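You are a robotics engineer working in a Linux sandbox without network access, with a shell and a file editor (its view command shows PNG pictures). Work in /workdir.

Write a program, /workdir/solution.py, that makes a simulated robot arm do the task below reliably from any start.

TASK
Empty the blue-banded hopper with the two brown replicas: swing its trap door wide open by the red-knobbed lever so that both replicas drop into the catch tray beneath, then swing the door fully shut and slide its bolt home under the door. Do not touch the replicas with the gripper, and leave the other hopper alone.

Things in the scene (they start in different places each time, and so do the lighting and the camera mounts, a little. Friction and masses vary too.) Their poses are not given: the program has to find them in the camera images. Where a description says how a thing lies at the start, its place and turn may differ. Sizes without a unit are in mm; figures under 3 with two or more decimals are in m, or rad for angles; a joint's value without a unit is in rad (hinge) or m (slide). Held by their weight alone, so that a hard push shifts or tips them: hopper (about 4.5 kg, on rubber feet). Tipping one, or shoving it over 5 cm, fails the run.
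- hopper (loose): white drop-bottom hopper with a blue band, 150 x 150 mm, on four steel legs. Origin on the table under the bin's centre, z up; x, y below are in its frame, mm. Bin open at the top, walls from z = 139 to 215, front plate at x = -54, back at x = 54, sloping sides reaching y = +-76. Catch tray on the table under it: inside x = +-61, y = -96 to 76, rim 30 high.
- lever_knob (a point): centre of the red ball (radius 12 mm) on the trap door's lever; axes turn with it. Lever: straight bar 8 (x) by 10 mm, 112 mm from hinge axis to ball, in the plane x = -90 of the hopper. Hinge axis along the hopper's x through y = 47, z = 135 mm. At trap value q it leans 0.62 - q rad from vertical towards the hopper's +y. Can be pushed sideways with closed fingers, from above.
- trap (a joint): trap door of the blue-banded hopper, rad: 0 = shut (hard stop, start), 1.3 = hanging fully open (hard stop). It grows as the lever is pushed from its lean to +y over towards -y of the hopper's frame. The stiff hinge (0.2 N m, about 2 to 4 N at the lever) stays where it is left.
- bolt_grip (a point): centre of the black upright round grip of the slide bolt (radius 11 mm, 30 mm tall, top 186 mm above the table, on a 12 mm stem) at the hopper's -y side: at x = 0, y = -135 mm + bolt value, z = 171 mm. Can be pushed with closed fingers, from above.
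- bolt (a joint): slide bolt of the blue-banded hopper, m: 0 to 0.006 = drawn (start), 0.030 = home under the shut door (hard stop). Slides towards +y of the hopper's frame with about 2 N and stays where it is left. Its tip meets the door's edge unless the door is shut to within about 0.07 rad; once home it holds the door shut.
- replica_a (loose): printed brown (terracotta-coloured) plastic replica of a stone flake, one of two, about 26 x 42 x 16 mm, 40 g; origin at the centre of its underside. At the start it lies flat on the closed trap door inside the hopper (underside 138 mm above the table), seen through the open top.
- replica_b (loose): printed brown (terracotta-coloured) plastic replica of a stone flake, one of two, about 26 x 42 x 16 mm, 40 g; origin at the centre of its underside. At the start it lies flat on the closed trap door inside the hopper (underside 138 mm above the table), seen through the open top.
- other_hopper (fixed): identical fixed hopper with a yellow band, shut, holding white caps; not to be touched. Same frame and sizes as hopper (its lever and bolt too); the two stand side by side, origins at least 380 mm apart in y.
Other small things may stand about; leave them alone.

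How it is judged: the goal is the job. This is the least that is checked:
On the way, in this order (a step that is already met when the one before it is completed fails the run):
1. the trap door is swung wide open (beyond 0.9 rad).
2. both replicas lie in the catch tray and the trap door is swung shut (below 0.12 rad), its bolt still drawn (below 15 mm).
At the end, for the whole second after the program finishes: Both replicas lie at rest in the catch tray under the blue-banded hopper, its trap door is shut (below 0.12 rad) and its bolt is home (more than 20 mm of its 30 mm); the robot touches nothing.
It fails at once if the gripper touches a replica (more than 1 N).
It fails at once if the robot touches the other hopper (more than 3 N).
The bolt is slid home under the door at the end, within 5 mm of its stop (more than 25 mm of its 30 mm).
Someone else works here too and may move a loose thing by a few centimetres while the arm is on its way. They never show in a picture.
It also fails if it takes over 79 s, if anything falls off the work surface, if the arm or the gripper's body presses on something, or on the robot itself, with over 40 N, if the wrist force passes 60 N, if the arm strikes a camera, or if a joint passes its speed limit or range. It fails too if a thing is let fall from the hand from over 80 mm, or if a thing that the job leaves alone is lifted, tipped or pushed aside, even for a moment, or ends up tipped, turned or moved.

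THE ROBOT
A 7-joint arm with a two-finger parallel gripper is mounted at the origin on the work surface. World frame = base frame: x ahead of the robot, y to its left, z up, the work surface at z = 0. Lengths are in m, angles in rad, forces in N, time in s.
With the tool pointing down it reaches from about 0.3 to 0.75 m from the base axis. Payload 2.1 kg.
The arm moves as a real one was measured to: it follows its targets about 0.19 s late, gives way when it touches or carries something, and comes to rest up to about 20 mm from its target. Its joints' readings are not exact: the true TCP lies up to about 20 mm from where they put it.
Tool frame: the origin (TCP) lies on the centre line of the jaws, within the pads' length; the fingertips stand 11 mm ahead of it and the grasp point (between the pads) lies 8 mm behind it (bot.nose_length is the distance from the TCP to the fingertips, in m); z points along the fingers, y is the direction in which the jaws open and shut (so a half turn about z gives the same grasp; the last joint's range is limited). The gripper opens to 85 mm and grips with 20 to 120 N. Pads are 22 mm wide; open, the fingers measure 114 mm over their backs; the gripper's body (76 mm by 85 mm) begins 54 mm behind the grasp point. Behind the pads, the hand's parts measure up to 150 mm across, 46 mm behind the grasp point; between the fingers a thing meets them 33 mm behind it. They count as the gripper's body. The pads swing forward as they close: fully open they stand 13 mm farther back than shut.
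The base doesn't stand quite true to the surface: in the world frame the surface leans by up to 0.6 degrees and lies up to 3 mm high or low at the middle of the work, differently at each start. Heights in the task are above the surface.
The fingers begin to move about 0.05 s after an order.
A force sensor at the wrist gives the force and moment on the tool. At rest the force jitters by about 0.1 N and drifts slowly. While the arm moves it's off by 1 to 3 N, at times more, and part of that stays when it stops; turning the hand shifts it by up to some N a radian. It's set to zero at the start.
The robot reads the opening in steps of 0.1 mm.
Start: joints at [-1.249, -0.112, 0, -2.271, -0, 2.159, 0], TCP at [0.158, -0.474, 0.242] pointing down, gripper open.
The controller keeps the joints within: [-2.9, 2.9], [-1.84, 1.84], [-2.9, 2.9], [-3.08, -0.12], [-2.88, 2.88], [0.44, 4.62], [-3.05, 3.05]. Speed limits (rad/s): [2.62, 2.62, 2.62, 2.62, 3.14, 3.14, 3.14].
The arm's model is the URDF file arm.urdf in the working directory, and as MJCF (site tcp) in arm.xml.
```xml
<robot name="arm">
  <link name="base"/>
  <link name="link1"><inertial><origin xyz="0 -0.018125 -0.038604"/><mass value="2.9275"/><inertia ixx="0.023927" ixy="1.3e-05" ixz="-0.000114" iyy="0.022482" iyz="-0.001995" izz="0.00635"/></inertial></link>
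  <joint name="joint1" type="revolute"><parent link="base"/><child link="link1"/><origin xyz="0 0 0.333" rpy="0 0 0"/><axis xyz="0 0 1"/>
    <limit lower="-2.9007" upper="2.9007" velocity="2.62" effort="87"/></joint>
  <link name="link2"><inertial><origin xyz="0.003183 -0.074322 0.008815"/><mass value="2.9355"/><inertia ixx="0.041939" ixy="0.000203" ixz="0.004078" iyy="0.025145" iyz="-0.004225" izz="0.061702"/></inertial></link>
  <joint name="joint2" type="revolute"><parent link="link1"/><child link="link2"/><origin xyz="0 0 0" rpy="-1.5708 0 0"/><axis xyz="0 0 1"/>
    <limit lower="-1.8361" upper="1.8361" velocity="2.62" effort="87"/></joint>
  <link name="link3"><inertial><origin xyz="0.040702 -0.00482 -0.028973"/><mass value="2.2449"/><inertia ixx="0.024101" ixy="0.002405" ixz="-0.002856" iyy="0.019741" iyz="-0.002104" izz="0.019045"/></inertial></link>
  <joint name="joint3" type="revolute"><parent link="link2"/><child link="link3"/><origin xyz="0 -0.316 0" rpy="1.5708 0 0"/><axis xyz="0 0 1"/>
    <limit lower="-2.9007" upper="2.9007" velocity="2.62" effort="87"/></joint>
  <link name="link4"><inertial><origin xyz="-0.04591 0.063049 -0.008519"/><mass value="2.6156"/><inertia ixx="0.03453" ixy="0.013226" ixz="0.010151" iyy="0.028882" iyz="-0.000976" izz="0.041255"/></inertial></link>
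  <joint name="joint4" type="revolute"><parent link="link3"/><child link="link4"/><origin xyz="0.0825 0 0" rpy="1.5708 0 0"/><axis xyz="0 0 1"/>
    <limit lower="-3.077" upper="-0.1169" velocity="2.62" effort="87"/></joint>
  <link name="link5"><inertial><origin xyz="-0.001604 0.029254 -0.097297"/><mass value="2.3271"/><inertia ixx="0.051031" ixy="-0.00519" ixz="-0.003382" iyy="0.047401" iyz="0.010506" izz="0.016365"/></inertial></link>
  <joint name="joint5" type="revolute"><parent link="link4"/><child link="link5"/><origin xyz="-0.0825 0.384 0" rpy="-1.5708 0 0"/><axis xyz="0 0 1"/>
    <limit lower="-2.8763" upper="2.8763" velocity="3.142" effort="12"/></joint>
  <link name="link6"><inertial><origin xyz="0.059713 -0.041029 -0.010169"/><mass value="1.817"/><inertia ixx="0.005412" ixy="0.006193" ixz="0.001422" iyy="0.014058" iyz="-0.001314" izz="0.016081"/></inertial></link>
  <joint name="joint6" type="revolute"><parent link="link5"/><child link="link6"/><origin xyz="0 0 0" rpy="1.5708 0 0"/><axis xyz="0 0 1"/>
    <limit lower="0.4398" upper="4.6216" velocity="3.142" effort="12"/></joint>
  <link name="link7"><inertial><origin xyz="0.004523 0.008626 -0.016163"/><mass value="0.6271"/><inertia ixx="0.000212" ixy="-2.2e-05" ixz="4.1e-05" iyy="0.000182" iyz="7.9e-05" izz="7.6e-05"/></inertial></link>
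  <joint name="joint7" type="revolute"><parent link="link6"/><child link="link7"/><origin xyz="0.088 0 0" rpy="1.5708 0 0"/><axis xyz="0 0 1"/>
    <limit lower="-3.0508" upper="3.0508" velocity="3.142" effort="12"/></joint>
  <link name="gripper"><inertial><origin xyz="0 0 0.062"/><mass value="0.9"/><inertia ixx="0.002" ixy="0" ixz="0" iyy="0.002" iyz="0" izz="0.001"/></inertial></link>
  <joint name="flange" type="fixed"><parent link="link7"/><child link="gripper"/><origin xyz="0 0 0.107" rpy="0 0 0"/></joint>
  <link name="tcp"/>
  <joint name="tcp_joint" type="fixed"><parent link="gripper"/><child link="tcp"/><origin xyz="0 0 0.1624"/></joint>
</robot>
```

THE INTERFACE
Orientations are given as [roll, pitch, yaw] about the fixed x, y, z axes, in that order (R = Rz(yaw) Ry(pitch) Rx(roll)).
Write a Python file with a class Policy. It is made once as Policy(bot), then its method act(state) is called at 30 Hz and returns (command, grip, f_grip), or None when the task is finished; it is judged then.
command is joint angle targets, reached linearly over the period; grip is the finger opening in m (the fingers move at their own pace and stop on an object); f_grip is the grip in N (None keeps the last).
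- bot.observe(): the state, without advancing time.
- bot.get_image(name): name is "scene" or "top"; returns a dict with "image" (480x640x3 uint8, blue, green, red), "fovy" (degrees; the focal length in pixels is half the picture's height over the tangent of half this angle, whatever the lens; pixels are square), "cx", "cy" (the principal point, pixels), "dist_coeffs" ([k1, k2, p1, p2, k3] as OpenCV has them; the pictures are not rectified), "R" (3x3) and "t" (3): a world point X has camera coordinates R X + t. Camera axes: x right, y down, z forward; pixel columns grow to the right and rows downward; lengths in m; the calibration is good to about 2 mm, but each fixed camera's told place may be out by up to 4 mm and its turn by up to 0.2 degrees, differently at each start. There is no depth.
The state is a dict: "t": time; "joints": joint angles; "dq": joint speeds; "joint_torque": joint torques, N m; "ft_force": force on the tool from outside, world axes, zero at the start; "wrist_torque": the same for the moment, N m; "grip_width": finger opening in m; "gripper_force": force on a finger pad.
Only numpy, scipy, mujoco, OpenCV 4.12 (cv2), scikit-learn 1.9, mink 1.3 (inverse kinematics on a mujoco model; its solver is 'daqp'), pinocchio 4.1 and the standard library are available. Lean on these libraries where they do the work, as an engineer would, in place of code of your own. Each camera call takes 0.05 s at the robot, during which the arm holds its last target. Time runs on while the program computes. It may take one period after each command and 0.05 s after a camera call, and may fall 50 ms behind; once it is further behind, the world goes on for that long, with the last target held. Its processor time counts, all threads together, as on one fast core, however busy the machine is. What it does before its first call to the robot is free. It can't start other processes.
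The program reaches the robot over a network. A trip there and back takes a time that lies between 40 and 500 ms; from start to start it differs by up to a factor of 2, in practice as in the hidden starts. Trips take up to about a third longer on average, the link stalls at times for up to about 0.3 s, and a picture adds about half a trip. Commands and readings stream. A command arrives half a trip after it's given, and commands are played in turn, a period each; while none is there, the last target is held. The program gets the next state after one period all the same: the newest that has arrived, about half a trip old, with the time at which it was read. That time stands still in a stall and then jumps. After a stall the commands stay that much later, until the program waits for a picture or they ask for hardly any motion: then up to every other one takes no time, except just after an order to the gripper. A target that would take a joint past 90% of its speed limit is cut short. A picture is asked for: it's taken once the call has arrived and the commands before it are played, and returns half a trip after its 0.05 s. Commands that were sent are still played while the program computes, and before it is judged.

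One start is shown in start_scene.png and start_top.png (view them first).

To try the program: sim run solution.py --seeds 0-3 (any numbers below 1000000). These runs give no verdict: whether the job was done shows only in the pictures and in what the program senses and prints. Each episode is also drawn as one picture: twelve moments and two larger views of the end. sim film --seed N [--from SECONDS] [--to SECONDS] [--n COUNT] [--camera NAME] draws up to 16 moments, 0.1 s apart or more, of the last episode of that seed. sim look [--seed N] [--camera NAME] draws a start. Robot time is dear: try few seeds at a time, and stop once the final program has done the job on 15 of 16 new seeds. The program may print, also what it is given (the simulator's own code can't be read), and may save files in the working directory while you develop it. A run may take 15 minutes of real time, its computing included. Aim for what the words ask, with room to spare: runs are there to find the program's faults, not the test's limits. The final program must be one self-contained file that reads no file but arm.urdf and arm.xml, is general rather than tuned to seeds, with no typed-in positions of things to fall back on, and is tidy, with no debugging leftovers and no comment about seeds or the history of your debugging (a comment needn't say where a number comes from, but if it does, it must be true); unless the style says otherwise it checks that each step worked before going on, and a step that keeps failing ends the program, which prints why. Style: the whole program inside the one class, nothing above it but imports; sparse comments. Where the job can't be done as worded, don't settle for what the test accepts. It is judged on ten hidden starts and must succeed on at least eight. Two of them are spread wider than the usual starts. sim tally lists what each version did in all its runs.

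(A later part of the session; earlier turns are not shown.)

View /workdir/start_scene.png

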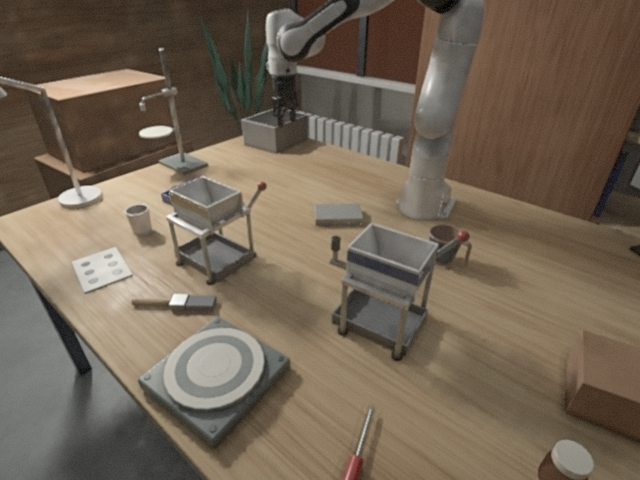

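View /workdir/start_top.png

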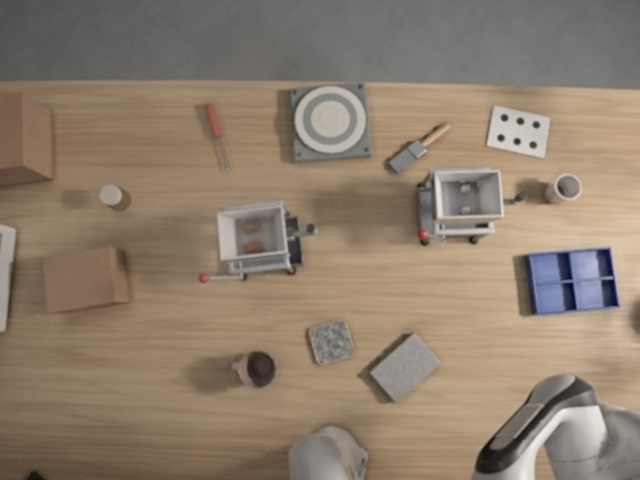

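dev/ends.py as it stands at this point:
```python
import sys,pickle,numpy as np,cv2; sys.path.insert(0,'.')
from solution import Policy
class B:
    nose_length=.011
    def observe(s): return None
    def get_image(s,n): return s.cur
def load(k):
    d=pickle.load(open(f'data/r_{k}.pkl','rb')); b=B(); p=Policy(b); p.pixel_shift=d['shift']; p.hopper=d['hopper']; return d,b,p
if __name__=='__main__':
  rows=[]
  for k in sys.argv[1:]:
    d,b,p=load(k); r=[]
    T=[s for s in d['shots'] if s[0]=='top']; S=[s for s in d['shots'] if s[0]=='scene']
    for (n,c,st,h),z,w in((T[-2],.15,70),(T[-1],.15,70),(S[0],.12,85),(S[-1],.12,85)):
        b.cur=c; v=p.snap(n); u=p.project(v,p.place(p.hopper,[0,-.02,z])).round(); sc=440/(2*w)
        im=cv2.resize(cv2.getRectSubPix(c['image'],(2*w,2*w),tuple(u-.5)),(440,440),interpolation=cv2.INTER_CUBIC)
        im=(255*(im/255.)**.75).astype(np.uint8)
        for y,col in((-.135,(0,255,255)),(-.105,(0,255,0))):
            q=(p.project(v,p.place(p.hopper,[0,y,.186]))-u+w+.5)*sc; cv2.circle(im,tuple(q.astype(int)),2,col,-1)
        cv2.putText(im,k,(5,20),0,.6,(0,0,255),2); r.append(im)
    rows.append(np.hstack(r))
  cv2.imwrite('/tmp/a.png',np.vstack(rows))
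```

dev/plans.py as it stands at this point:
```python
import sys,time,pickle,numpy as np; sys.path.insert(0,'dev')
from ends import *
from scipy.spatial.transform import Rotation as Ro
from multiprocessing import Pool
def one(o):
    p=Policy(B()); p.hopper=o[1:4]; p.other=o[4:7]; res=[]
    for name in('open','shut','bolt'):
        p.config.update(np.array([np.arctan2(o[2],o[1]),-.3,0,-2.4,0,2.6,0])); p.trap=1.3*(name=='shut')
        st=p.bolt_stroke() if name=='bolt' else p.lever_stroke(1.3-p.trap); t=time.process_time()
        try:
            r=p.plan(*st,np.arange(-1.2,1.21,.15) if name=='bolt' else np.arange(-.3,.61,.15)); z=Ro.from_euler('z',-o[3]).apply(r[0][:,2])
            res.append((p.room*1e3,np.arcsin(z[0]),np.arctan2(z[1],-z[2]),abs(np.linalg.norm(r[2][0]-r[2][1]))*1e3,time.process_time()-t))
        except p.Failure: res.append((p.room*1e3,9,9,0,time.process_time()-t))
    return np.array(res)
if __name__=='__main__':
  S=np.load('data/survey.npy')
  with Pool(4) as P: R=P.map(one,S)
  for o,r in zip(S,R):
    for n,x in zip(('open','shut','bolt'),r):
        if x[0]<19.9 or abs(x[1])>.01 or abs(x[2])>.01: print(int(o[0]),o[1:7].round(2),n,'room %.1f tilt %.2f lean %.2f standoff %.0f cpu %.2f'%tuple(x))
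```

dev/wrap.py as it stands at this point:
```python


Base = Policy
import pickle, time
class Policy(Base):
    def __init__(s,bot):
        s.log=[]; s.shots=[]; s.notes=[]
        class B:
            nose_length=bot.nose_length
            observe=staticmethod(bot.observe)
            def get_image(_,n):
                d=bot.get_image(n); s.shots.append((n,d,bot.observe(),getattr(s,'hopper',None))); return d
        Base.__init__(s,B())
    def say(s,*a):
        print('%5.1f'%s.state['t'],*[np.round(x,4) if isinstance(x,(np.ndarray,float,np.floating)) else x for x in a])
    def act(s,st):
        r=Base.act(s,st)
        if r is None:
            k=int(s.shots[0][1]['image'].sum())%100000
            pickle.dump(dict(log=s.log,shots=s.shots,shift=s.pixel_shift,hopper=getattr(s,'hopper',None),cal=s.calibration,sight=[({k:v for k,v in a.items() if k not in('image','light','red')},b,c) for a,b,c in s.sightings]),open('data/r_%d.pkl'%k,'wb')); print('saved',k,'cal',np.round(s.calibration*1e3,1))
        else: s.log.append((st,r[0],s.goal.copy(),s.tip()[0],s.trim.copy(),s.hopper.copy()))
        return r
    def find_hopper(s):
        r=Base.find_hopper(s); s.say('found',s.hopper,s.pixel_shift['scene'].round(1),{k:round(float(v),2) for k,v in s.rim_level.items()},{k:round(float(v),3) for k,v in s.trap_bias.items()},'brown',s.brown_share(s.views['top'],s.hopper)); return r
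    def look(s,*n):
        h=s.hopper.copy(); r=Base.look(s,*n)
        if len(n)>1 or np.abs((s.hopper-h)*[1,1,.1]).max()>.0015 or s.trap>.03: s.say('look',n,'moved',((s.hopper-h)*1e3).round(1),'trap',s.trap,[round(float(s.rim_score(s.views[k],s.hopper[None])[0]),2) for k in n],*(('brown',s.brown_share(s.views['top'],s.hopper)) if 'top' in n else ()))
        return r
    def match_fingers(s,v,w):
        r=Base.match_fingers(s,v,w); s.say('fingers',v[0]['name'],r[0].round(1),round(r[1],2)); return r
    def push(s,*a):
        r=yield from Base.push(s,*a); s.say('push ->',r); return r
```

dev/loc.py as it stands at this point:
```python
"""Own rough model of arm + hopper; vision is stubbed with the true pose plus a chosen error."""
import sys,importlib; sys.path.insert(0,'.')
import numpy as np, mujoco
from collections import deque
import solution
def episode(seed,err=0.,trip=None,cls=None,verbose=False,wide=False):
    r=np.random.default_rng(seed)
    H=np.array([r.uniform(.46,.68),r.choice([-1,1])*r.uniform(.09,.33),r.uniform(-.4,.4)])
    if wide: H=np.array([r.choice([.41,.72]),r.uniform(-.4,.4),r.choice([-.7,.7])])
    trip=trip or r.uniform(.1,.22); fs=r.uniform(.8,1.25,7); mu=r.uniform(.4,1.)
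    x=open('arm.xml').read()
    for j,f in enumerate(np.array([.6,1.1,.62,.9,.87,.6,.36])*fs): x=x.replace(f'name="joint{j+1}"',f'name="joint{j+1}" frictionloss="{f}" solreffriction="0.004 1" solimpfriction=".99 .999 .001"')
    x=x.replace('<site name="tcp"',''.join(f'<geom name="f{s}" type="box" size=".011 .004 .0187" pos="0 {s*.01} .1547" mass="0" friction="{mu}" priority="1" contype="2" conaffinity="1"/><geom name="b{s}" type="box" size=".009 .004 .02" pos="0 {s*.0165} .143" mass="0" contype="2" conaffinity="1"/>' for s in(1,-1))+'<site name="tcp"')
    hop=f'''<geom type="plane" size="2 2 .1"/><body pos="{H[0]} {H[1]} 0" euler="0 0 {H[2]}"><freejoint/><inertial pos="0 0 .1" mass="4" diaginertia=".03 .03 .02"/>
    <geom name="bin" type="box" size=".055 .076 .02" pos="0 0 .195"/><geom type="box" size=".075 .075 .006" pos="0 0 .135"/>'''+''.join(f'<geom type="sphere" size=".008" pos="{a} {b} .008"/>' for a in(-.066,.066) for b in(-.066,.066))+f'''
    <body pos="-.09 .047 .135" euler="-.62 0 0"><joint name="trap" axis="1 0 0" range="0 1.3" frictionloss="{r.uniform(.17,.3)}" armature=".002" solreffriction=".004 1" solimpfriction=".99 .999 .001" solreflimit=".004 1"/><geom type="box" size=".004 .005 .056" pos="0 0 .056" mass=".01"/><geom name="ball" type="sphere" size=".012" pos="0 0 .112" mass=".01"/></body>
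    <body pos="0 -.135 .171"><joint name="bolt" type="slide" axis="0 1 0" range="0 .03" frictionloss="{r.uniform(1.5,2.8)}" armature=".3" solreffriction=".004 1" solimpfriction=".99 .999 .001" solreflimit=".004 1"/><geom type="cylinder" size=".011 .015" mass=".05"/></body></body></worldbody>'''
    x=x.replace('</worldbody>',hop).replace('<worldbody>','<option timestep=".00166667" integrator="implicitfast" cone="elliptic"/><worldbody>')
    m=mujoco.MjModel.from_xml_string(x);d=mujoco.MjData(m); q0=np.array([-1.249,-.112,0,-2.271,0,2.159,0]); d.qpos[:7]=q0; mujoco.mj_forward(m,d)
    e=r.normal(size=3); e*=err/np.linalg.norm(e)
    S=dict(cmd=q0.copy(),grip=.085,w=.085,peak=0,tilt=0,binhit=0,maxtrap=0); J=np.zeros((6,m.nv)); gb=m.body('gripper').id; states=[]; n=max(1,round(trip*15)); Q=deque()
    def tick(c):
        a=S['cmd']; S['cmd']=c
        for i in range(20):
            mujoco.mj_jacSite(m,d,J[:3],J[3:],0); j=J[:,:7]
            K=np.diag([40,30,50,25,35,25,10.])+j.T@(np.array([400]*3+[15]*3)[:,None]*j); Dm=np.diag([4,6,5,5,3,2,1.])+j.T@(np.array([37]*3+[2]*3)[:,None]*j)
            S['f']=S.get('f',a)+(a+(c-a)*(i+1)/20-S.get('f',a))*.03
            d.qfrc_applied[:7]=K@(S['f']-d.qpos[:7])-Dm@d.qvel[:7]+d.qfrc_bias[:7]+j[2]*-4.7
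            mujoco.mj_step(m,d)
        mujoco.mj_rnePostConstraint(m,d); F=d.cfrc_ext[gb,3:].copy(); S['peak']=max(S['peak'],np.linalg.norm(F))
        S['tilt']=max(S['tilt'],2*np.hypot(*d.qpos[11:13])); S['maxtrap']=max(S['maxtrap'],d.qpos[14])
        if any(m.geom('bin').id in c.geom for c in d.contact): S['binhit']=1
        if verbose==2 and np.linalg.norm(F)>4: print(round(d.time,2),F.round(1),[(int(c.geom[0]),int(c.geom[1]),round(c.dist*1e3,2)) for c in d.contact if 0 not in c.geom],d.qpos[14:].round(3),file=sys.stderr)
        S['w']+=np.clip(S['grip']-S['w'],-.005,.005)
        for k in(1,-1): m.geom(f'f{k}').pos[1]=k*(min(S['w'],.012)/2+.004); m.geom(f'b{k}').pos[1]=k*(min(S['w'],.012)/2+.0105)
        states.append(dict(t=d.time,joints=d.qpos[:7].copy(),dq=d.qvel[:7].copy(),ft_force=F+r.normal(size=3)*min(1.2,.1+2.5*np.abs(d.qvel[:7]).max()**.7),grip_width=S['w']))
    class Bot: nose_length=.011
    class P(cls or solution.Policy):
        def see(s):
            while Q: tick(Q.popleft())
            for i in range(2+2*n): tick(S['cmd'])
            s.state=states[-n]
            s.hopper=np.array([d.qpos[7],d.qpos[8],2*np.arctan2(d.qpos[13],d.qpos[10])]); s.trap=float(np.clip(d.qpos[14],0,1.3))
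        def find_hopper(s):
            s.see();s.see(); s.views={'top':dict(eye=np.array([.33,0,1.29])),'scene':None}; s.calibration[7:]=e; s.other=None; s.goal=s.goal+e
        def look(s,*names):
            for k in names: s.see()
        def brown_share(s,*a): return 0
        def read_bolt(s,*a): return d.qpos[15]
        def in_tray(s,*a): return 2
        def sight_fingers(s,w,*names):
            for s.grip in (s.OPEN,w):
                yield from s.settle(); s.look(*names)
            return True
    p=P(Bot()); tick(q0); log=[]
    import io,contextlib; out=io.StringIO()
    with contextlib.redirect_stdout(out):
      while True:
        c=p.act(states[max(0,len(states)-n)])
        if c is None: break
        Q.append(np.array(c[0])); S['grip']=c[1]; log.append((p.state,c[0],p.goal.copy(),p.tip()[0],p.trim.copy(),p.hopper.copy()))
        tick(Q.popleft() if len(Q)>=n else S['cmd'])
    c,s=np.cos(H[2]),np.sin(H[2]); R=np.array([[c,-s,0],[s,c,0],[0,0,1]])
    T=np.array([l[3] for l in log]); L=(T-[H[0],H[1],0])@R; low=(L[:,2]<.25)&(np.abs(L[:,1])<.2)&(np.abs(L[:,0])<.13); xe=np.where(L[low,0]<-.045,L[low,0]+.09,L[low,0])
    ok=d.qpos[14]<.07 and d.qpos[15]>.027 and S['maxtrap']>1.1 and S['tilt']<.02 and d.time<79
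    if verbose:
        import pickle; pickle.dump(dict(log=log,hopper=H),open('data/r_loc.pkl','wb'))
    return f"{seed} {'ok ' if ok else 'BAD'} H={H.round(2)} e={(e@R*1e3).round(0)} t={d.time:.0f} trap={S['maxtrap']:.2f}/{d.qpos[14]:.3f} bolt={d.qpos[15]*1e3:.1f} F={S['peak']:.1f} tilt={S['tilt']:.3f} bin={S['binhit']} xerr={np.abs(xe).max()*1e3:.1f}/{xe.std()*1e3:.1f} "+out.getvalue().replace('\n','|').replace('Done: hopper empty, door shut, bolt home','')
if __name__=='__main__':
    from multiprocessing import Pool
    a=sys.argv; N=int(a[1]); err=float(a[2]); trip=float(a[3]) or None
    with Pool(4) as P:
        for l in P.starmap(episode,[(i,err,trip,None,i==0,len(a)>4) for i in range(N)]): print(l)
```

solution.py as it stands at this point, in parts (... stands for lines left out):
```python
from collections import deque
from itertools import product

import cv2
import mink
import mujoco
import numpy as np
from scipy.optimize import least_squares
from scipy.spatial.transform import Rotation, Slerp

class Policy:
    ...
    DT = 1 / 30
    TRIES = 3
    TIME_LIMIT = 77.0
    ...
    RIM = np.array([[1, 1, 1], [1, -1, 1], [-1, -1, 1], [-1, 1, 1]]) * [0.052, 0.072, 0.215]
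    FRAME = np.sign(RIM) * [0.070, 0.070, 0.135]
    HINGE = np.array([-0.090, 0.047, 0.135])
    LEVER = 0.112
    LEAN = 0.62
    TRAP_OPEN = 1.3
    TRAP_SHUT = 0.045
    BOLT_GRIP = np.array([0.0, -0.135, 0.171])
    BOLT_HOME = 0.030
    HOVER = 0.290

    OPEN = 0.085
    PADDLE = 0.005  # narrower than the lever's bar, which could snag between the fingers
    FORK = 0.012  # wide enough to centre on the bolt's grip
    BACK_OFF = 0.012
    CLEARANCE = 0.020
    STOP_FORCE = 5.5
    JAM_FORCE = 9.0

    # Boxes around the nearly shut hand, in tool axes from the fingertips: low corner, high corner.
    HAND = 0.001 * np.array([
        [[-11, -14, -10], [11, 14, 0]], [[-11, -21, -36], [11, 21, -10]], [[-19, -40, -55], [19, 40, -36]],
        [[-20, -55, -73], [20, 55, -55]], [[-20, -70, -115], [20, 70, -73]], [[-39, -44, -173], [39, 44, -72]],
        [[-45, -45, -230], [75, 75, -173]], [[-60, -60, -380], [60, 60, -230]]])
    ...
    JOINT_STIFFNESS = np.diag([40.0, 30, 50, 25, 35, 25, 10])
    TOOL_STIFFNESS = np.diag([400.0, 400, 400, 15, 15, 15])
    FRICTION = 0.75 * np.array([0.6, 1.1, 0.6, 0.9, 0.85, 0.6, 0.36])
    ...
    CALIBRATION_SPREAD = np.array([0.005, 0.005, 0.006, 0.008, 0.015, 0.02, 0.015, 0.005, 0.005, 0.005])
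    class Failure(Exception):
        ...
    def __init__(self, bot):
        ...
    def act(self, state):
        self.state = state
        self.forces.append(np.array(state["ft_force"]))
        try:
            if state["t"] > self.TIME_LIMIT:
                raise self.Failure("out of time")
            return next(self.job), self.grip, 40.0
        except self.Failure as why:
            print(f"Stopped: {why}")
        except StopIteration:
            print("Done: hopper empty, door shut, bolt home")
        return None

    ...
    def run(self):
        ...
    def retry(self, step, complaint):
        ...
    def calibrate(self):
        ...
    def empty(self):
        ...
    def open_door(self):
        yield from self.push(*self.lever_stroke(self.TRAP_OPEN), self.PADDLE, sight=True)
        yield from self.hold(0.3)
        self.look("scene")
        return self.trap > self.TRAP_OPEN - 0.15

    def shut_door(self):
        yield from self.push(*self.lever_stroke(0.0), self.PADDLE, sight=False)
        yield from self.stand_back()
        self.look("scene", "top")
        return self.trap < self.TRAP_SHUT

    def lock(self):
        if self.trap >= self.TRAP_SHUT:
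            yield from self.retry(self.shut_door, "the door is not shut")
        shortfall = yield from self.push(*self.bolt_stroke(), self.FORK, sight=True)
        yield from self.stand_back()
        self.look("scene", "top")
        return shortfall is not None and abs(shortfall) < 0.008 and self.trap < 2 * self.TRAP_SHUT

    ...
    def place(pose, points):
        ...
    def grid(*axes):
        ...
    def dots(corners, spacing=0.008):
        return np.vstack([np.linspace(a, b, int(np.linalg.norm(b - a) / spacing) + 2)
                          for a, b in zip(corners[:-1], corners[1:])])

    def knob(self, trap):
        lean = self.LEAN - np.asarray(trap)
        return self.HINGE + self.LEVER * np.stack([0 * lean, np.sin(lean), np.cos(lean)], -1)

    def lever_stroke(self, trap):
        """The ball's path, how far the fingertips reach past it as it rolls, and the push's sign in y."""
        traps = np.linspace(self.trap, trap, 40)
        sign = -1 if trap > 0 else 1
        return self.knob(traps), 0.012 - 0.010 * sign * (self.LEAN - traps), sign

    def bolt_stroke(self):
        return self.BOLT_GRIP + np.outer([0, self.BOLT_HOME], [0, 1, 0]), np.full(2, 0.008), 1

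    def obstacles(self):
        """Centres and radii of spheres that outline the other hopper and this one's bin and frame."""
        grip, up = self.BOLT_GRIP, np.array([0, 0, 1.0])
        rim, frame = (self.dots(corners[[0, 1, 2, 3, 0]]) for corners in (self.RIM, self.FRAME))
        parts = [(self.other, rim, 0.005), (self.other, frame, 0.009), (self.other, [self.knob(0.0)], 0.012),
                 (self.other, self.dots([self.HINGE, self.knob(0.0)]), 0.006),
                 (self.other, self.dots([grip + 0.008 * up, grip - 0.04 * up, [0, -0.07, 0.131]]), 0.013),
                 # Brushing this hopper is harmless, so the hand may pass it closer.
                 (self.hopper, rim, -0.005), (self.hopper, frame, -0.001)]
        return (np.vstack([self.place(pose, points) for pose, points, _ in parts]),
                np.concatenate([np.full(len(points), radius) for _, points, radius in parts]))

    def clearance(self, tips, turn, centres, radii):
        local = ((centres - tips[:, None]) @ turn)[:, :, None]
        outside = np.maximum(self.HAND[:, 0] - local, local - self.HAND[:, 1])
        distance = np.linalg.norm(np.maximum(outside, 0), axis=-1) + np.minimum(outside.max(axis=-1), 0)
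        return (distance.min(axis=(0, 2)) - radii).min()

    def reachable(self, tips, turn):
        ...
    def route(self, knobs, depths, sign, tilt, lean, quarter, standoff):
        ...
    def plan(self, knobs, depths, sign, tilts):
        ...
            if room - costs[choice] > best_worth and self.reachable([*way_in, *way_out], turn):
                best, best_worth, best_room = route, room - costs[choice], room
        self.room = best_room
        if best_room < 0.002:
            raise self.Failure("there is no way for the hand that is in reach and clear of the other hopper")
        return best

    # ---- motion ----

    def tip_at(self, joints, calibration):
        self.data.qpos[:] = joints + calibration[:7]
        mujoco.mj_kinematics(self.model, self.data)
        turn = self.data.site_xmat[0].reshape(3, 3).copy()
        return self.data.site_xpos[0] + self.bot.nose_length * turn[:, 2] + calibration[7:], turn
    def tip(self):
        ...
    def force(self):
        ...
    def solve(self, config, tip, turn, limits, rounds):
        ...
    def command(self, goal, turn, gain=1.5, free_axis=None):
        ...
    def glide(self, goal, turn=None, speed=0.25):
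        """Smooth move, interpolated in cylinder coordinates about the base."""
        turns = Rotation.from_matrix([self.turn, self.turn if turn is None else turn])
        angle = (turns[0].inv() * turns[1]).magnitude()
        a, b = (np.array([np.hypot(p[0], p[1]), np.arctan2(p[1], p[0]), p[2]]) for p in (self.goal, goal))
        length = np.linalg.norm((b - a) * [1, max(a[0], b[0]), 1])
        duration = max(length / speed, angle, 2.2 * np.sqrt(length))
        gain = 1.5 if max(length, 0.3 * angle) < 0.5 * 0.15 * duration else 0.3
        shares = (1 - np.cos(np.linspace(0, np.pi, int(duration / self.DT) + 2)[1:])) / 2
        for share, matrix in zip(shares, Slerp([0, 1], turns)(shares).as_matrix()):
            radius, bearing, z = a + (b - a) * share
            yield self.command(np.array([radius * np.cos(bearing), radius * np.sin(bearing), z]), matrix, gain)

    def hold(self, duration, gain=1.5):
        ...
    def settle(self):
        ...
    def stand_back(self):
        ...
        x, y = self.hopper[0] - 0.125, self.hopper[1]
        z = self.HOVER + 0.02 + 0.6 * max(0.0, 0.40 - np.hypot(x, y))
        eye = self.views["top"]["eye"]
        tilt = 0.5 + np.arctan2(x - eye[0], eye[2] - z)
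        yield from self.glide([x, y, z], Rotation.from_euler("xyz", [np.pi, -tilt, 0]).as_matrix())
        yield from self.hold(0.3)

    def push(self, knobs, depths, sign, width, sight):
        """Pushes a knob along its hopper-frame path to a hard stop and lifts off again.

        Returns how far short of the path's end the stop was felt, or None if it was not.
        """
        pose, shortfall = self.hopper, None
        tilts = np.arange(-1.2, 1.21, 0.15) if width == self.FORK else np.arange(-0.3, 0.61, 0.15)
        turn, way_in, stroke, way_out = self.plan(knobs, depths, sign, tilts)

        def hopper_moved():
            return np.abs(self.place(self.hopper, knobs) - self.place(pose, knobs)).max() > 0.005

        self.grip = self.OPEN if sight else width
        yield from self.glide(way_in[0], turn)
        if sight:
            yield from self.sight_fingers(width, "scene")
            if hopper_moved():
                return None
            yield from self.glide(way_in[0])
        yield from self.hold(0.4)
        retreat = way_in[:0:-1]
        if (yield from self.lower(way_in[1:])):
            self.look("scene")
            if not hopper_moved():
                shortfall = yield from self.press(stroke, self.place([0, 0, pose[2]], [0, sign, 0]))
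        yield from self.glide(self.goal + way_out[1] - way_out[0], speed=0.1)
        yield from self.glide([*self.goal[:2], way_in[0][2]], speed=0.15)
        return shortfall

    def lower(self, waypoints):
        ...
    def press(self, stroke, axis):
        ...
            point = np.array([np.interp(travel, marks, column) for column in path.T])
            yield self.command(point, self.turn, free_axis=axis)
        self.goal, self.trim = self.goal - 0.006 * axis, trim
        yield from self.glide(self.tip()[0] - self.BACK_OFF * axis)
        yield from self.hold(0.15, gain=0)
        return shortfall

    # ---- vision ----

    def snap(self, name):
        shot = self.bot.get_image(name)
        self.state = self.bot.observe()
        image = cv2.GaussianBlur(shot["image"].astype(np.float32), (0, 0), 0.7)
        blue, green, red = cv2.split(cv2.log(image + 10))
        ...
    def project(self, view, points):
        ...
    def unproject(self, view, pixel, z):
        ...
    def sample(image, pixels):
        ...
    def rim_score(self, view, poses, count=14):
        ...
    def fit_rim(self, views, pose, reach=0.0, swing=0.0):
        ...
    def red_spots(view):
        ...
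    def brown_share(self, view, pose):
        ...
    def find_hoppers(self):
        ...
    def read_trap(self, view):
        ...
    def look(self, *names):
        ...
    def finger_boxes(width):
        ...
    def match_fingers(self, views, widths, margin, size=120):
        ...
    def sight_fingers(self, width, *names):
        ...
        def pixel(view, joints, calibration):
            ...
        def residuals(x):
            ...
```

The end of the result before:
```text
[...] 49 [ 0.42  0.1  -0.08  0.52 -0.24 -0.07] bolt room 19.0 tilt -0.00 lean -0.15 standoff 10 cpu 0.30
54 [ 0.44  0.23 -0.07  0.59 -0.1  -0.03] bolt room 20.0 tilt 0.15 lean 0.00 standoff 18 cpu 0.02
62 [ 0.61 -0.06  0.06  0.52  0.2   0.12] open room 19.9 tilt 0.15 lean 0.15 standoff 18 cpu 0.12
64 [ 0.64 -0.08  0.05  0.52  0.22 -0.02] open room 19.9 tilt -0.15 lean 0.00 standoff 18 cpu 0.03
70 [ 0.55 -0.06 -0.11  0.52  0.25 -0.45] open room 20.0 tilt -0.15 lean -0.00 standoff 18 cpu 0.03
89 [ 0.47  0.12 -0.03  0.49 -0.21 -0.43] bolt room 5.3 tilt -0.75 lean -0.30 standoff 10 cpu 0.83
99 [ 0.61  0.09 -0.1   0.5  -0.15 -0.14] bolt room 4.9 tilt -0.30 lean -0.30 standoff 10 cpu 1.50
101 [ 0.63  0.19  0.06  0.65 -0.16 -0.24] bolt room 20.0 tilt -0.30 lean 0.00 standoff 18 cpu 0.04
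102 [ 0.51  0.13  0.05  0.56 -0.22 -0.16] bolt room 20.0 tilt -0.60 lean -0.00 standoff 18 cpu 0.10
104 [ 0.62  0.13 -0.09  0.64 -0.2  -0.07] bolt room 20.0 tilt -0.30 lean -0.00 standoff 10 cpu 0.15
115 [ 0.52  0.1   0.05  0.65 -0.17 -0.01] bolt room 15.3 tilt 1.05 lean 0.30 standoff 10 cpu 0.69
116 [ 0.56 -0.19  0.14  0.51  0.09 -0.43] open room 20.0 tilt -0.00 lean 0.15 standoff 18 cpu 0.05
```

```bash
cd /workdir; export OMP_NUM_THREADS=1; cat > /tmp/x.py <<'E'
import sys,itertools,numpy as np; sys.path.insert(0,'dev')
from ends import *
from scipy.spatial.transform import Rotation as Ro
from multiprocessing import Pool
S={int(o[0]):o for o in np.load('data/survey.npy')}
def one(k):
    o=S[k];p=Policy(B()); p.hopper=o[1:4]; p.other=o[4:7]; p.config.update(np.array([np.arctan2(o[2],o[1]),-.3,0,-2.4,0,2.6,0]))
    C,Rr=p.obstacles(); near=np.linalg.norm(C-p.place(p.hopper,p.BOLT_GRIP),axis=1)<.25; C,Rr=C[near],Rr[near]; res=[]
    for tilt,lean,spin,q,dz,dep in itertools.product(np.arange(-1.2,1.41,.2),(-.45,-.3,-.15,0,.15),(-.4,0,.4),(1,-1),(0,-.007,.007),(.008,)):
        sl=Ro.from_euler('zxy',[spin,lean,-tilt]); ah,al=sl.apply([[0,1,0],[0,0,-1]])
        st=p.BOLT_GRIP+[0,0,dz]-.022*ah+dep*al+np.outer([-.008,.01,.03],[0,1,0])
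        turn=(Ro.from_euler('z',o[3])*sl*Ro.from_euler('xz',[np.pi,q*np.pi/2])).as_matrix(); T=p.place(p.hopper,st)
        res.append((p.clearance(T,turn,C,Rr),tilt,lean,spin,q,dz,T,turn))
    res.sort(key=lambda e:-e[0]); out=f'{k} unreach best {np.round(res[0][:6],3)}\n'
    for name,f in(('any',lambda r:True),('nospin',lambda r:r[3]==0),('nospin dz0',lambda r:r[3]==0 and r[5]==0)):
      for r in filter(f,res):
        if p.reachable([r[6][0]+[0,0,.15],r[6][0],r[6][2]],r[7]): out+=f'   {name} {np.round(r[:6],3)}\n'; break
    return out
np.set_printoptions(suppress=True)
with Pool(4) as P: print(''.join(P.map(one,[15,40,89,99,41,42,115])))
E
python /tmp/x.py
```

```text
15 unreach best [ 0.008 -0.2   -0.45  -0.4    1.     0.007]
   any [ 0.008 -0.2   -0.45  -0.4    1.     0.007]
   nospin [ 0.005 -0.    -0.45   0.     1.    -0.007]
   nospin dz0 [ 0.003  0.2   -0.45   0.     1.     0.   ]
40 unreach best [ 0.006 -1.2   -0.3    0.4    1.     0.007]
   any [ 0.002  1.4   -0.3    0.     1.     0.   ]
   nospin [ 0.002  1.4   -0.3    0.     1.     0.   ]
   nospin dz0 [ 0.002  1.4   -0.3    0.     1.     0.   ]
89 unreach best [ 0.024 -1.2    0.15   0.4    1.    -0.007]
   any [ 0.02  -1.     0.     0.4    1.    -0.007]
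   nospin [ 0.011 -1.     0.     0.    -1.    -0.007]
   nospin dz0 [ 0.011 -1.    -0.15   0.     1.     0.   ]
99 unreach best [ 0.021 -1.     0.     0.    -1.     0.007]
   any [ 0.015 -0.4   -0.3   -0.4   -1.     0.007]
   nospin [ 0.01  -0.    -0.45   0.     1.     0.007]
   nospin dz0 [ 0.009 -0.    -0.45   0.     1.     0.   ]
41 unreach best [ 0.029 -1.2    0.15   0.    -1.     0.007]
   any [ 0.023 -0.4    0.    -0.4   -1.     0.   ]
   nospin [ 0.021 -0.    -0.45   0.     1.     0.007]
   nospin dz0 [ 0.017 -0.    -0.3    0.     1.     0.   ]
42 unreach best [ 0.024 -0.6    0.    -0.4   -1.     0.007]
   any [ 0.023 -0.4    0.    -0.4    1.     0.007]
   nospin [ 0.018 -0.2   -0.15   0.     1.     0.007]
   nospin dz0 [ 0.017 -0.4    0.     0.     1.     0.   ]
115 unreach best [ 0.022  1.     0.    -0.4    1.     0.   ]
   any [ 0.022  1.     0.    -0.4    1.     0.   ]
   nospin [ 0.016  1.     0.     0.     1.    -0.007]
   nospin dz0 [ 0.014  1.2    0.     0.    -1.     0.   ]
```

```bash
cd /workdir; export OMP_NUM_THREADS=1; python - <<'E'
s=open('solution.py').read()
def rep(a,b):
    global s
    assert s.count(a)==1,(s.count(a),a)
    s=s.replace(a,b)
def between(a,b,new):
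    global s
    i=s.index(a); j=s.index(b,i); s=s[:i]+new+s[j:]
rep("from itertools import product\n","from itertools import product\nfrom types import SimpleNamespace\n")
rep("""    BACK_OFF = 0.012
""","""    STRADDLE = 0.046
    REACH = 0.022  # from the fingers' centre line to the centre of a knob they push
    BACK_OFF = 0.012
""")
rep("self.grip, 40.0","self.grip, 30.0")
rep("self.push(*self.lever_stroke(self.TRAP_OPEN), self.PADDLE, sight=True)","self.work(self.plan(self.lever_routes(self.TRAP_OPEN)), sight=True)")
rep("self.push(*self.lever_stroke(0.0), self.PADDLE, sight=False)","self.work(self.plan(self.lever_routes(0.0)), sight=False)")
rep("self.push(*self.bolt_stroke(), self.FORK, sight=True)","self.work(self.plan(self.bolt_routes()), sight=True)")
between("    def lever_stroke","    def obstacles",'''    def lever_routes(self, trap):
        traps = np.linspace(self.trap, trap, 30)
        sign = -1 if trap > 0 else 1
        depths = 0.012 - 0.010 * sign * (self.LEAN - traps)  # the ball rolls towards the fingertips
        for tilt, lean, standoff in product(0.15 * np.arange(-2, 5), (0, -0.15, 0.15, 0.3), (0.018, 0.010)):
            yield self.knob(traps), depths, sign, self.PADDLE, tilt, lean, standoff

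    def bolt_routes(self):
        """Pushes from behind the grip, or a pinch of it where the other hopper takes up that room."""
        grips = self.BOLT_GRIP + np.outer([0, self.BOLT_HOME], [0, 1, 0])
        for tilt, standoff in product(0.15 * np.arange(-6, 9), (0.018, 0.010)):
            yield grips, np.full(2, 0.008), 1, self.FORK, tilt, 0.0, standoff
        for lean in (0.0, -0.15, -0.3):
            yield grips + [[0, 0.003, 0], [0, 0, 0]], np.zeros(2), 1, self.STRADDLE, 0.0, lean, 0.0

    def route(self, knobs, depths, sign, width, tilt, lean, standoff, quarter):
        """The fingertips' way in, stroke and way out for moving a knob along the hopper's y.

        The jaws stand across the stroke. The hand tilts about y throughout; its lean about x unwinds.
        """
        pinch = width == self.STRADDLE
        slants = Rotation.from_euler("xy", [[angle, -tilt] for angle in np.linspace(lean, 0, len(knobs))])
        stroke = knobs + depths[:, None] * slants.apply([0, 0, -1])
        if not pinch:
            stroke -= self.REACH * slants.apply([0, sign, 0])
        start = stroke[0] - [0, sign * standoff, 0]
        end = stroke[-1] - [0, 0 if pinch else sign * self.BACK_OFF, 0]
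        height = self.HOVER + 0.04 * abs(np.sin(tilt))
        aside = np.array([-0.07 * np.sin(tilt) if abs(tilt) > 0.35 else 0.0, 0, 0])
        way_in = [[*(start + aside)[:2], height], start + aside, start]
        way_out = [end, end + aside, [*(end + aside)[:2], height]]
        if pinch:
            way_in[0][1] -= np.tan(lean) * (height - start[2])
        turns = Rotation.from_euler("z", self.hopper[2]) * slants[[0, -1]] * Rotation.from_euler("xz", [np.pi, quarter])
        return SimpleNamespace(
            pose=self.hopper, width=width, pinch=pinch, turns=turns, axis=self.place(self.hopper * [0, 0, 1], [0, sign, 0]),
            way_in=self.place(self.hopper, way_in), way_out=self.place(self.hopper, way_out),
            stroke=self.place(self.hopper, np.vstack([start, stroke])))

''')
between("    def clearance","    # ---- motion",'''    def clearance(self, route, centres, radii):
        low, high = self.HAND[:, 0].copy(), self.HAND[:, 1].copy()
        low[:4, 1] -= (route.width - self.FORK) / 2
        high[:4, 1] += (route.width - self.FORK) / 2
        rooms = []
        for way, turn in zip((route.way_in, route.way_out), route.turns.as_matrix()):
            local = ((centres - self.dots(way, 0.012)[:, None]) @ turn)[:, :, None]
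            outside = np.maximum(low - local, local - high)
            distance = np.linalg.norm(np.maximum(outside, 0), axis=-1) + np.minimum(outside.max(axis=-1), 0)
            rooms.append((distance.min(axis=(0, 2)) - radii).min())
        return min(rooms)

    def reachable(self, route):
        config = mink.Configuration(self.model, self.config.q)
        for way, turn in zip((route.way_in, route.way_out), route.turns.as_matrix()):
            for tip in way:
                self.solve(config, tip, turn, self.plan_limits, 15)
                if np.linalg.norm(self.tool_task.compute_error(config)) > 0.003:
                    return False
        return True

    def plan(self, options):
        """The plainest of the routes that the arm can reach and that keep clear of the hoppers."""
        x, y, yaw = self.hopper
        quarter = np.copysign(np.pi / 2, np.sin(np.arctan2(y, x) - yaw))
        choices = [(0.005 * abs(tilt) + 0.004 * abs(lean) - 0.15 * standoff + 1e-4 * (spin != quarter),
                    (*stroke, tilt, lean, standoff, spin))
                   for *stroke, tilt, lean, standoff in options for spin in (quarter, -quarter)]
        centres, radii = self.obstacles()
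        best, best_worth, best_room = None, -np.inf, 0.0
        for cost, choice in sorted(choices, key=lambda entry: entry[0]):
            if self.CLEARANCE - cost <= best_worth:
                break
            route = self.route(*choice)
            near = np.linalg.norm(centres - route.stroke.mean(axis=0), axis=1) < 0.22
            room = min(self.CLEARANCE, self.clearance(route, centres[near], radii[near]))
            if room - cost > best_worth and self.reachable(route):
                best, best_worth, best_room = route, room - cost, room
        if best_room < 0.002:
            raise self.Failure("there is no way for the hand that is in reach and clear of the other hopper")
        return best

''')
between("    def push(self","    # ---- vision",'''    def work(self, route, sight):
        """Moves a knob to its hard stop and lifts off again.

        Returns how far short of the stroke's end the stop was felt, or None if it was not.
        """
        def hopper_moved():
            return np.abs(self.place(self.hopper, self.FRAME) - self.place(route.pose, self.FRAME)).max() > 0.005

        self.grip = self.OPEN if sight else route.width
        yield from self.glide(route.way_in[0], route.turns[0].as_matrix())
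        if sight:
            yield from self.sight_fingers(min(route.width, self.FORK), "scene")
            if hopper_moved():
                return None
            self.grip = route.width
            yield from self.glide(route.way_in[0])
        yield from self.hold(0.4)
        shortfall, retreat = None, route.way_in[1::-1]
        if (yield from self.lower(route.way_in[1:])):
            self.look("scene")
            if not hopper_moved():
                shortfall = yield from self.press(route)
                retreat = route.way_out[1:] + route.axis * ((self.goal - route.way_out[0]) @ route.axis)
        for waypoint in retreat:
            yield from self.glide([*waypoint[:2], max(waypoint[2], self.goal[2])], speed=0.12)
        return shortfall

    def lower(self, waypoints):
        """Moves in beside the knob; False if the hand meets something on the way."""
        tare = self.force()
        for waypoint in waypoints:
            for joints in self.glide(waypoint, speed=0.07):
                if np.linalg.norm(self.force() - tare) > self.STOP_FORCE:
                    return False
                yield joints
        yield from self.hold(0.4)
        yield from self.settle()
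        return np.linalg.norm(self.force() - tare) < 3.0

    def press(self, route):
        """Follows the stroke, creeping on past its end until the stop is felt, then lets go."""
        axis, end = route.axis, route.stroke[-1]
        path = np.vstack([route.stroke, end + 0.035 * axis])
        marks = np.r_[0, np.cumsum(np.linalg.norm(np.diff(path, axis=0), axis=1))]
        turn_at = Slerp([0, 1], route.turns)
        tare, trim = self.force(), self.trim
        travel, shortfall = 0.0, None
        if route.pinch:
            self.grip = self.FORK
            yield from self.hold(0.6, gain=0)
        while travel < marks[-1]:
            left = (end - self.tip()[0]) @ axis
            if (tare - self.force()) @ axis > (self.STOP_FORCE if left < 0.012 else self.JAM_FORCE):
                shortfall = left
                break
            travel += self.DT * np.clip(2.5 * min(marks[-2] - travel, travel + 0.005), 0.012, 0.045)
            point = np.array([np.interp(travel, marks, column) for column in path.T])
            turn = turn_at(min(travel / marks[-2], 1)).as_matrix()
            yield self.command(point, turn, 0 if route.pinch else 1.5, axis)
        self.goal, self.trim, self.grip = self.goal - 0.004 * axis, trim, route.width
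        yield from self.hold(0.3 if route.pinch else 0, gain=0)
        yield from self.glide(self.tip()[0] - (0 if route.pinch else self.BACK_OFF) * axis)
        yield from self.hold(0.15, gain=0)
        return shortfall

''')
rep("gain = 1.5 if max(length, 0.3 * angle) < 0.5 * 0.15 * duration else 0.3","gain = 1.5 if max(length, 0.3 * angle) < 0.08 * duration else 0.3")
open('solution.py','w').write(s)
E
cat > dev/plans.py <<'E'
import sys,time,pickle,numpy as np; sys.path.insert(0,'dev')
from ends import *
from scipy.spatial.transform import Rotation as Ro
from multiprocessing import Pool
def one(o):
    p=Policy(B()); p.hopper=o[1:4]; p.other=o[4:7]; res=[]
    for name in('open','shut','bolt'):
        p.config.update(np.array([np.arctan2(o[2],o[1]),-.3,0,-2.4,0,2.6,0])); p.trap=1.3*(name=='shut'); t=time.process_time()
        try:
            r=p.plan(p.bolt_routes() if name=='bolt' else p.lever_routes(1.3-p.trap)); z=Ro.from_euler('z',-o[3]).apply(r.turns[0].as_matrix()[:,2])
            res.append((p.clearance(r,*p.obstacles())*1e3,np.arctan2(z[0],-z[2]),np.arcsin(z[1]),np.linalg.norm(r.stroke[0]-r.stroke[1])*1e3,time.process_time()-t))
        except p.Failure: res.append((-1,9,9,9,time.process_time()-t))
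    return np.array(res)
if __name__=='__main__':
  S=np.load('data/survey.npy')
  with Pool(4) as P:
    R=P.map(one,S)
    for o,r in zip(S,R):
      for n,x in zip(('open','shut','bolt'),r):
        if x[0]<19.9 or abs(x[1])>.01 or abs(x[2])>.01 or x[3]<17: print(int(o[0]),o[1:7].round(2),n,'room %.1f tilt %.2f lean %.2f standoff %.0f cpu %.2f'%tuple(x))
    g=np.random.default_rng(0); L=[]; p=Policy(B())
    while len(L)<1000:
        a,b=S[g.integers(120,size=2)]; o=np.r_[0,a[1:4],b[4:7]]
        if o[2]*o[5]>0 or abs(o[2]-o[5])<.24: continue
        L.append(o)
    R=np.array(P.map(one,L)); L=np.array(L)
    for i,n in enumerate(('open','shut','bolt')): print(n,[(k,int((R[:,i,0]<k).sum())) for k in(0,4,7,10,15)],'pinch',(R[:,i,3]==0).sum(),'cpu',R[:,i,4].max().round(2))
    np.save('data/hard.npy',L[(R[:,:,0].min(1)<18)|(R[:,2,3]==0)|(np.abs(R[:,:,1]).max(1)>.2)]); print(L[R[:,:,0].min(1)<4].round(2))
E
python dev/plans.py
```

```text
15 [ 0.52  0.15  0.1   0.63 -0.11  0.26] bolt room 18.3 tilt 0.00 lean -0.30 standoff 0 cpu 0.36
37 [ 0.48  0.12  0.07  0.56 -0.22 -0.03] bolt room 19.0 tilt 0.00 lean -0.00 standoff 0 cpu 0.20
40 [ 0.59  0.11 -0.03  0.65 -0.17 -0.01] bolt room 15.2 tilt 0.00 lean -0.30 standoff 0 cpu 0.42
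41 [ 0.6   0.09  0.09  0.54 -0.18  0.01] bolt room 19.0 tilt 0.00 lean -0.00 standoff 0 cpu 0.22
42 [ 0.57  0.16  0.21  0.58 -0.12 -0.27] bolt room 13.5 tilt -0.30 lean -0.00 standoff 10 cpu 0.46
49 [ 0.42  0.1  -0.08  0.52 -0.24 -0.07] bolt room 19.0 tilt 0.00 lean -0.00 standoff 0 cpu 0.20
54 [ 0.44  0.23 -0.07  0.59 -0.1  -0.03] bolt room 22.6 tilt 0.15 lean 0.00 standoff 18 cpu 0.03
62 [ 0.61 -0.06  0.06  0.52  0.2   0.12] open room 20.0 tilt -0.00 lean 0.15 standoff 18 cpu 0.03
64 [ 0.64 -0.08  0.05  0.52  0.22 -0.02] open room 19.9 tilt -0.00 lean -0.00 standoff 18 cpu 0.02
70 [ 0.55 -0.06 -0.11  0.52  0.25 -0.45] open room 23.4 tilt 0.00 lean 0.15 standoff 18 cpu 0.03
89 [ 0.47  0.12 -0.03  0.49 -0.21 -0.43] bolt room 19.0 tilt 0.00 lean -0.15 standoff 0 cpu 0.23
99 [ 0.61  0.09 -0.1   0.5  -0.15 -0.14] bolt room 19.0 tilt 0.00 lean -0.00 standoff 0 cpu 0.23
101 [ 0.63  0.19  0.06  0.65 -0.16 -0.24] bolt room 22.6 tilt -0.30 lean 0.00 standoff 18 cpu 0.06
102 [ 0.51  0.13  0.05  0.56 -0.22 -0.16] bolt room 19.4 tilt -0.45 lean 0.00 standoff 18 cpu 0.14
104 [ 0.62  0.13 -0.09  0.64 -0.2  -0.07] bolt room 21.2 tilt -0.30 lean -0.00 standoff 10 cpu 0.13
115 [ 0.52  0.1   0.05  0.65 -0.17 -0.01] bolt room 7.8 tilt 0.00 lean -0.30 standoff 0 cpu 0.42
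116 [ 0.56 -0.19  0.14  0.51  0.09 -0.43] open room 20.9 tilt -0.00 lean 0.15 standoff 18 cpu 0.04
open [(0, 0), (4, 0), (7, 0), (10, 0), (15, 2)] pinch 0 cpu 0.44
shut [(0, 0), (4, 0), (7, 0), (10, 0), (15, 0)] pinch 0 cpu 0.03
bolt [(0, 4), (4, 4), (7, 4), (10, 9), (15, 13)] pinch 55 cpu 0.46
[[ 0.    0.42  0.1  -0.08  0.45 -0.15 -0.11]
 [ 0.    0.59  0.11 -0.03  0.65 -0.16 -0.24]
 [ 0.    0.51  0.12  0.09  0.58 -0.12 -0.27]
 [ 0.    0.6   0.09  0.09  0.65 -0.17 -0.01]]
```

```bash
cd /workdir; export OMP_NUM_THREADS=1; python - <<'E'
s=open('solution.py').read()
def rep(a,b):
    global s
    assert s.count(a)==1,(s.count(a),a)
    s=s.replace(a,b)
def between(a,b,new):
    global s
    i=s.index(a); j=s.index(b,i); s=s[:i]+new+s[j:]
between("        shortfall, retreat = None","    def press",'''        shortfall, retreat = None, [route.way_in[0]]
        if (yield from self.lower(route.way_in[1:], retreat)):
            self.look("scene")
            if not hopper_moved():
                shortfall = yield from self.press(route)
                retreat = route.way_out[1:] + route.axis * ((self.goal - route.way_out[0]) @ route.axis)
        for waypoint in retreat:
            yield from self.glide([*waypoint[:2], max(waypoint[2], self.goal[2])], speed=0.12)
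        return shortfall

    def lower(self, waypoints, retreat):
        """Moves in beside the knob, noting the way back; False if the hand meets something."""
        tare = self.force()
        for waypoint in waypoints:
            for joints in self.glide(waypoint, speed=0.07):
                if np.linalg.norm(self.force() - tare) > self.STOP_FORCE:
                    return False
                yield joints
            retreat.insert(0, waypoint)
        yield from self.hold(0.4)
        yield from self.settle()
        return np.linalg.norm(self.force() - tare) < 3.0

''')
between("        self.goal, self.trim, self.grip =","        return shortfall\n\n    # ---- vision",'''        self.goal, self.trim = self.goal - 0.004 * axis, trim
        yield from self.glide(self.tip()[0] + (0.002 if route.pinch else -self.BACK_OFF) * axis)
        self.grip = route.width
        yield from self.hold(0.4 if route.pinch else 0.15, gain=0)
''')
open('solution.py','w').write(s)
w=open('dev/wrap.py').read()
w=w.replace("def find_hopper(s)","def find_hoppers(s)").replace("Base.find_hopper(s); s.say('found',s.hopper,","Base.find_hoppers(s); s.say('found',s.hopper,s.other,").replace("match_fingers(s,v,w)","match_fingers(s,v,w,m)")
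w=w[:w.index("    def push(")]+'''    def work(s,route,sight):
        z=Rotation.from_euler('z',-s.hopper[2]).apply(route.turns[0].as_matrix()[:,2]); room=s.clearance(route,*s.obstacles()); n=len(s.log)
        r=yield from Base.work(s,route,sight)
        s.say('work: pinch',route.pinch,'dir',z.round(2),'room',room,'-> shortfall',r,'minwidth',min(l[0]['grip_width'] for l in s.log[-60:])); return r
'''
w=w.replace("if len(n)>1 or np.abs((s.hopper-h)*[1,1,.1]).max()>.0015 or s.trap>.03:","if (len(n)>1 and s.sightings) or np.abs((s.hopper-h)*[1,1,.1]).max()>.0015 or (s.trap>.03 and abs(s.trap-tr)>.03):").replace("h=s.hopper.copy(); r=","h=s.hopper.copy(); tr=s.trap; r=")
w=w.replace("hopper=getattr(s,'hopper',None),cal","other=getattr(s,'other',None),hopper=getattr(s,'hopper',None),cal")
open('dev/wrap.py','w').write(w)
l=open('dev/loc.py').read()
l=l.replace("def find_hopper(s)","def find_hoppers(s)").replace("s.other=None","s.other=np.array([.5,-np.sign(H[1])*.4,0])")
open('dev/loc.py','w').write(l)
E
python dev/loc.py 16 .005 0;  python dev/loc.py 12 .004 0 w
python - <<'E'
import subprocess,cv2,numpy as np
for k in (15,40,89,115,42,102,62,95,44):
    ref=cv2.imread(f'pics/look_{k}.png').astype(int)
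    for d in (0,1,-1,2,-2,3,-3):
        f=subprocess.run(['sim','look','--seed',str(96+k+d),'--camera','top'],capture_output=True,text=True).stdout.split()[-1]
        if np.abs(cv2.imread(f)-ref).mean()<3: print(k,'seed',96+k+d); break
E
```

```text
0 ok  H=[ 0.6   0.1  -0.39] e=[-2. -4. -2.] t=46 trap=1.30/-0.000 bolt=30.0 F=7.7 tilt=0.001 bin=0 xerr=2.9/0.8 |
1 ok  H=[0.57 0.12 0.36] e=[ 4. -1. -2.] t=45 trap=1.30/-0.000 bolt=30.0 F=6.5 tilt=0.001 bin=0 xerr=3.1/1.4 |
2 ok  H=[ 0.52 -0.29 -0.33] e=[-2.  3. -4.] t=48 trap=1.30/-0.000 bolt=30.0 F=6.9 tilt=0.001 bin=0 xerr=2.0/0.9 |
3 ok  H=[ 0.48 -0.28  0.07] e=[-3.  4. -2.] t=44 trap=1.30/-0.000 bolt=30.0 F=6.7 tilt=0.001 bin=0 xerr=3.4/1.1 |
4 ok  H=[ 0.67  0.32 -0.34] e=[ 4. -2.  2.] t=48 trap=1.30/-0.000 bolt=30.0 F=7.5 tilt=0.001 bin=0 xerr=2.6/1.0 |
5 ok  H=[ 0.64 -0.21 -0.17] e=[-4. -1. -3.] t=45 trap=1.30/-0.000 bolt=30.0 F=6.4 tilt=0.001 bin=0 xerr=2.5/1.1 |
6 ok  H=[ 0.58  0.18 -0.1 ] e=[ 2. -2.  4.] t=48 trap=1.30/-0.000 bolt=30.0 F=9.0 tilt=0.001 bin=0 xerr=3.1/0.9 |
7 ok  H=[ 0.6   0.28 -0.22] e=[ 3. -4. -1.] t=46 trap=1.30/-0.000 bolt=30.0 F=6.8 tilt=0.001 bin=0 xerr=2.9/0.7 |
8 ok  H=[ 0.53 -0.17  0.23] e=[ 2. -1.  5.] t=45 trap=1.30/-0.000 bolt=30.0 F=7.5 tilt=0.001 bin=0 xerr=2.8/0.9 |
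9 ok  H=[0.65 0.23 0.22] e=[ 0. -2.  4.] t=50 trap=1.30/-0.000 bolt=30.0 F=10.3 tilt=0.001 bin=0 xerr=2.5/0.9 |
10 ok  H=[ 0.67 -0.29 -0.28] e=[-3. -0. -4.] t=46 trap=1.30/-0.000 bolt=30.0 F=6.3 tilt=0.001 bin=0 xerr=3.7/1.5 |
11 ok  H=[ 0.49  0.23 -0.38] e=[ 1.  5. -1.] t=45 trap=1.30/-0.000 bolt=30.0 F=6.8 tilt=0.001 bin=0 xerr=2.7/0.7 |
12 ok  H=[ 0.52  0.14 -0.26] e=[3. 3. 2.] t=45 trap=1.30/-0.000 bolt=30.0 F=7.5 tilt=0.001 bin=0 xerr=4.2/0.9 |
13 ok  H=[ 0.65  0.28 -0.19] e=[-1. -1. -5.] t=47 trap=1.30/-0.000 bolt=30.0 F=6.8 tilt=0.001 bin=0 xerr=3.8/0.8 |
14 ok  H=[0.64 0.26 0.29] e=[-0. -4.  3.] t=50 trap=1.30/-0.000 bolt=30.0 F=7.7 tilt=0.001 bin=0 xerr=2.3/1.0 |
15 ok  H=[ 0.61  0.17 -0.36] e=[0. 1. 5.] t=47 trap=1.30/-0.000 bolt=30.0 F=6.8 tilt=0.001 bin=0 xerr=3.2/0.8 |
0 ok  H=[0.41 0.25 0.7 ] e=[0. 2. 4.] t=46 trap=1.30/-0.000 bolt=30.0 F=7.5 tilt=0.001 bin=0 xerr=3.2/1.3 |
1 ok  H=[ 0.72 -0.15  0.7 ] e=[-3. -2. -1.] t=47 trap=1.30/-0.000 bolt=30.0 F=7.1 tilt=0.001 bin=0 xerr=44.9/13.2 |
2 ok  H=[0.41 0.08 0.7 ] e=[-1.  2. -3.] t=43 trap=1.30/-0.000 bolt=30.0 F=7.0 tilt=0.001 bin=0 xerr=3.2/1.1 |
3 ok  H=[ 0.41 -0.32 -0.7 ] e=[-3.  2. -1.] t=41 trap=1.30/-0.000 bolt=30.0 F=6.6 tilt=0.001 bin=0 xerr=2.5/1.2 |
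4 ok  H=[ 0.72  0.09 -0.7 ] e=[ 3.  1. -2.] t=46 trap=1.30/-0.000 bolt=30.0 F=7.5 tilt=0.001 bin=0 xerr=3.8/1.1 |
5 ok  H=[ 0.72 -0.36 -0.7 ] e=[-1. -3. -1.] t=43 trap=1.30/-0.000 bolt=30.0 F=8.5 tilt=0.001 bin=0 xerr=2.8/0.8 |
6 ok  H=[ 0.41  0.39 -0.7 ] e=[0. 3. 3.] t=46 trap=1.30/-0.000 bolt=30.0 F=7.3 tilt=0.001 bin=0 xerr=1.3/0.6 |
7 ok  H=[ 0.72 -0.16 -0.7 ] e=[ 1. -3. -2.] t=43 trap=1.30/-0.000 bolt=30.0 F=6.4 tilt=0.001 bin=0 xerr=2.5/0.8 |
8 ok  H=[ 0.72  0.3  -0.7 ] e=[ 4.  1. -1.] t=47 trap=1.30/-0.000 bolt=30.0 F=9.7 tilt=0.001 bin=0 xerr=39.8/10.4 |
9 ok  H=[0.41 0.17 0.7 ] e=[ 1. -2.  3.] t=45 trap=1.30/-0.000 bolt=30.0 F=7.3 tilt=0.001 bin=0 xerr=2.4/0.9 |
10 ok  H=[ 0.41  0.01 -0.7 ] e=[-3. -3.  1.] t=44 trap=1.30/-0.000 bolt=30.0 F=7.4 tilt=0.001 bin=0 xerr=2.9/0.8 |
11 ok  H=[ 0.41 -0.28 -0.7 ] e=[-0. -1.  4.] t=41 trap=1.30/-0.000 bolt=30.0 F=7.9 tilt=0.001 bin=0 xerr=3.1/1.3 |
15 seed 111
40 seed 136
89 seed 185
115 seed 211
42 seed 138
102 seed 198
62 seed 158
95 seed 190
44 seed 140
```

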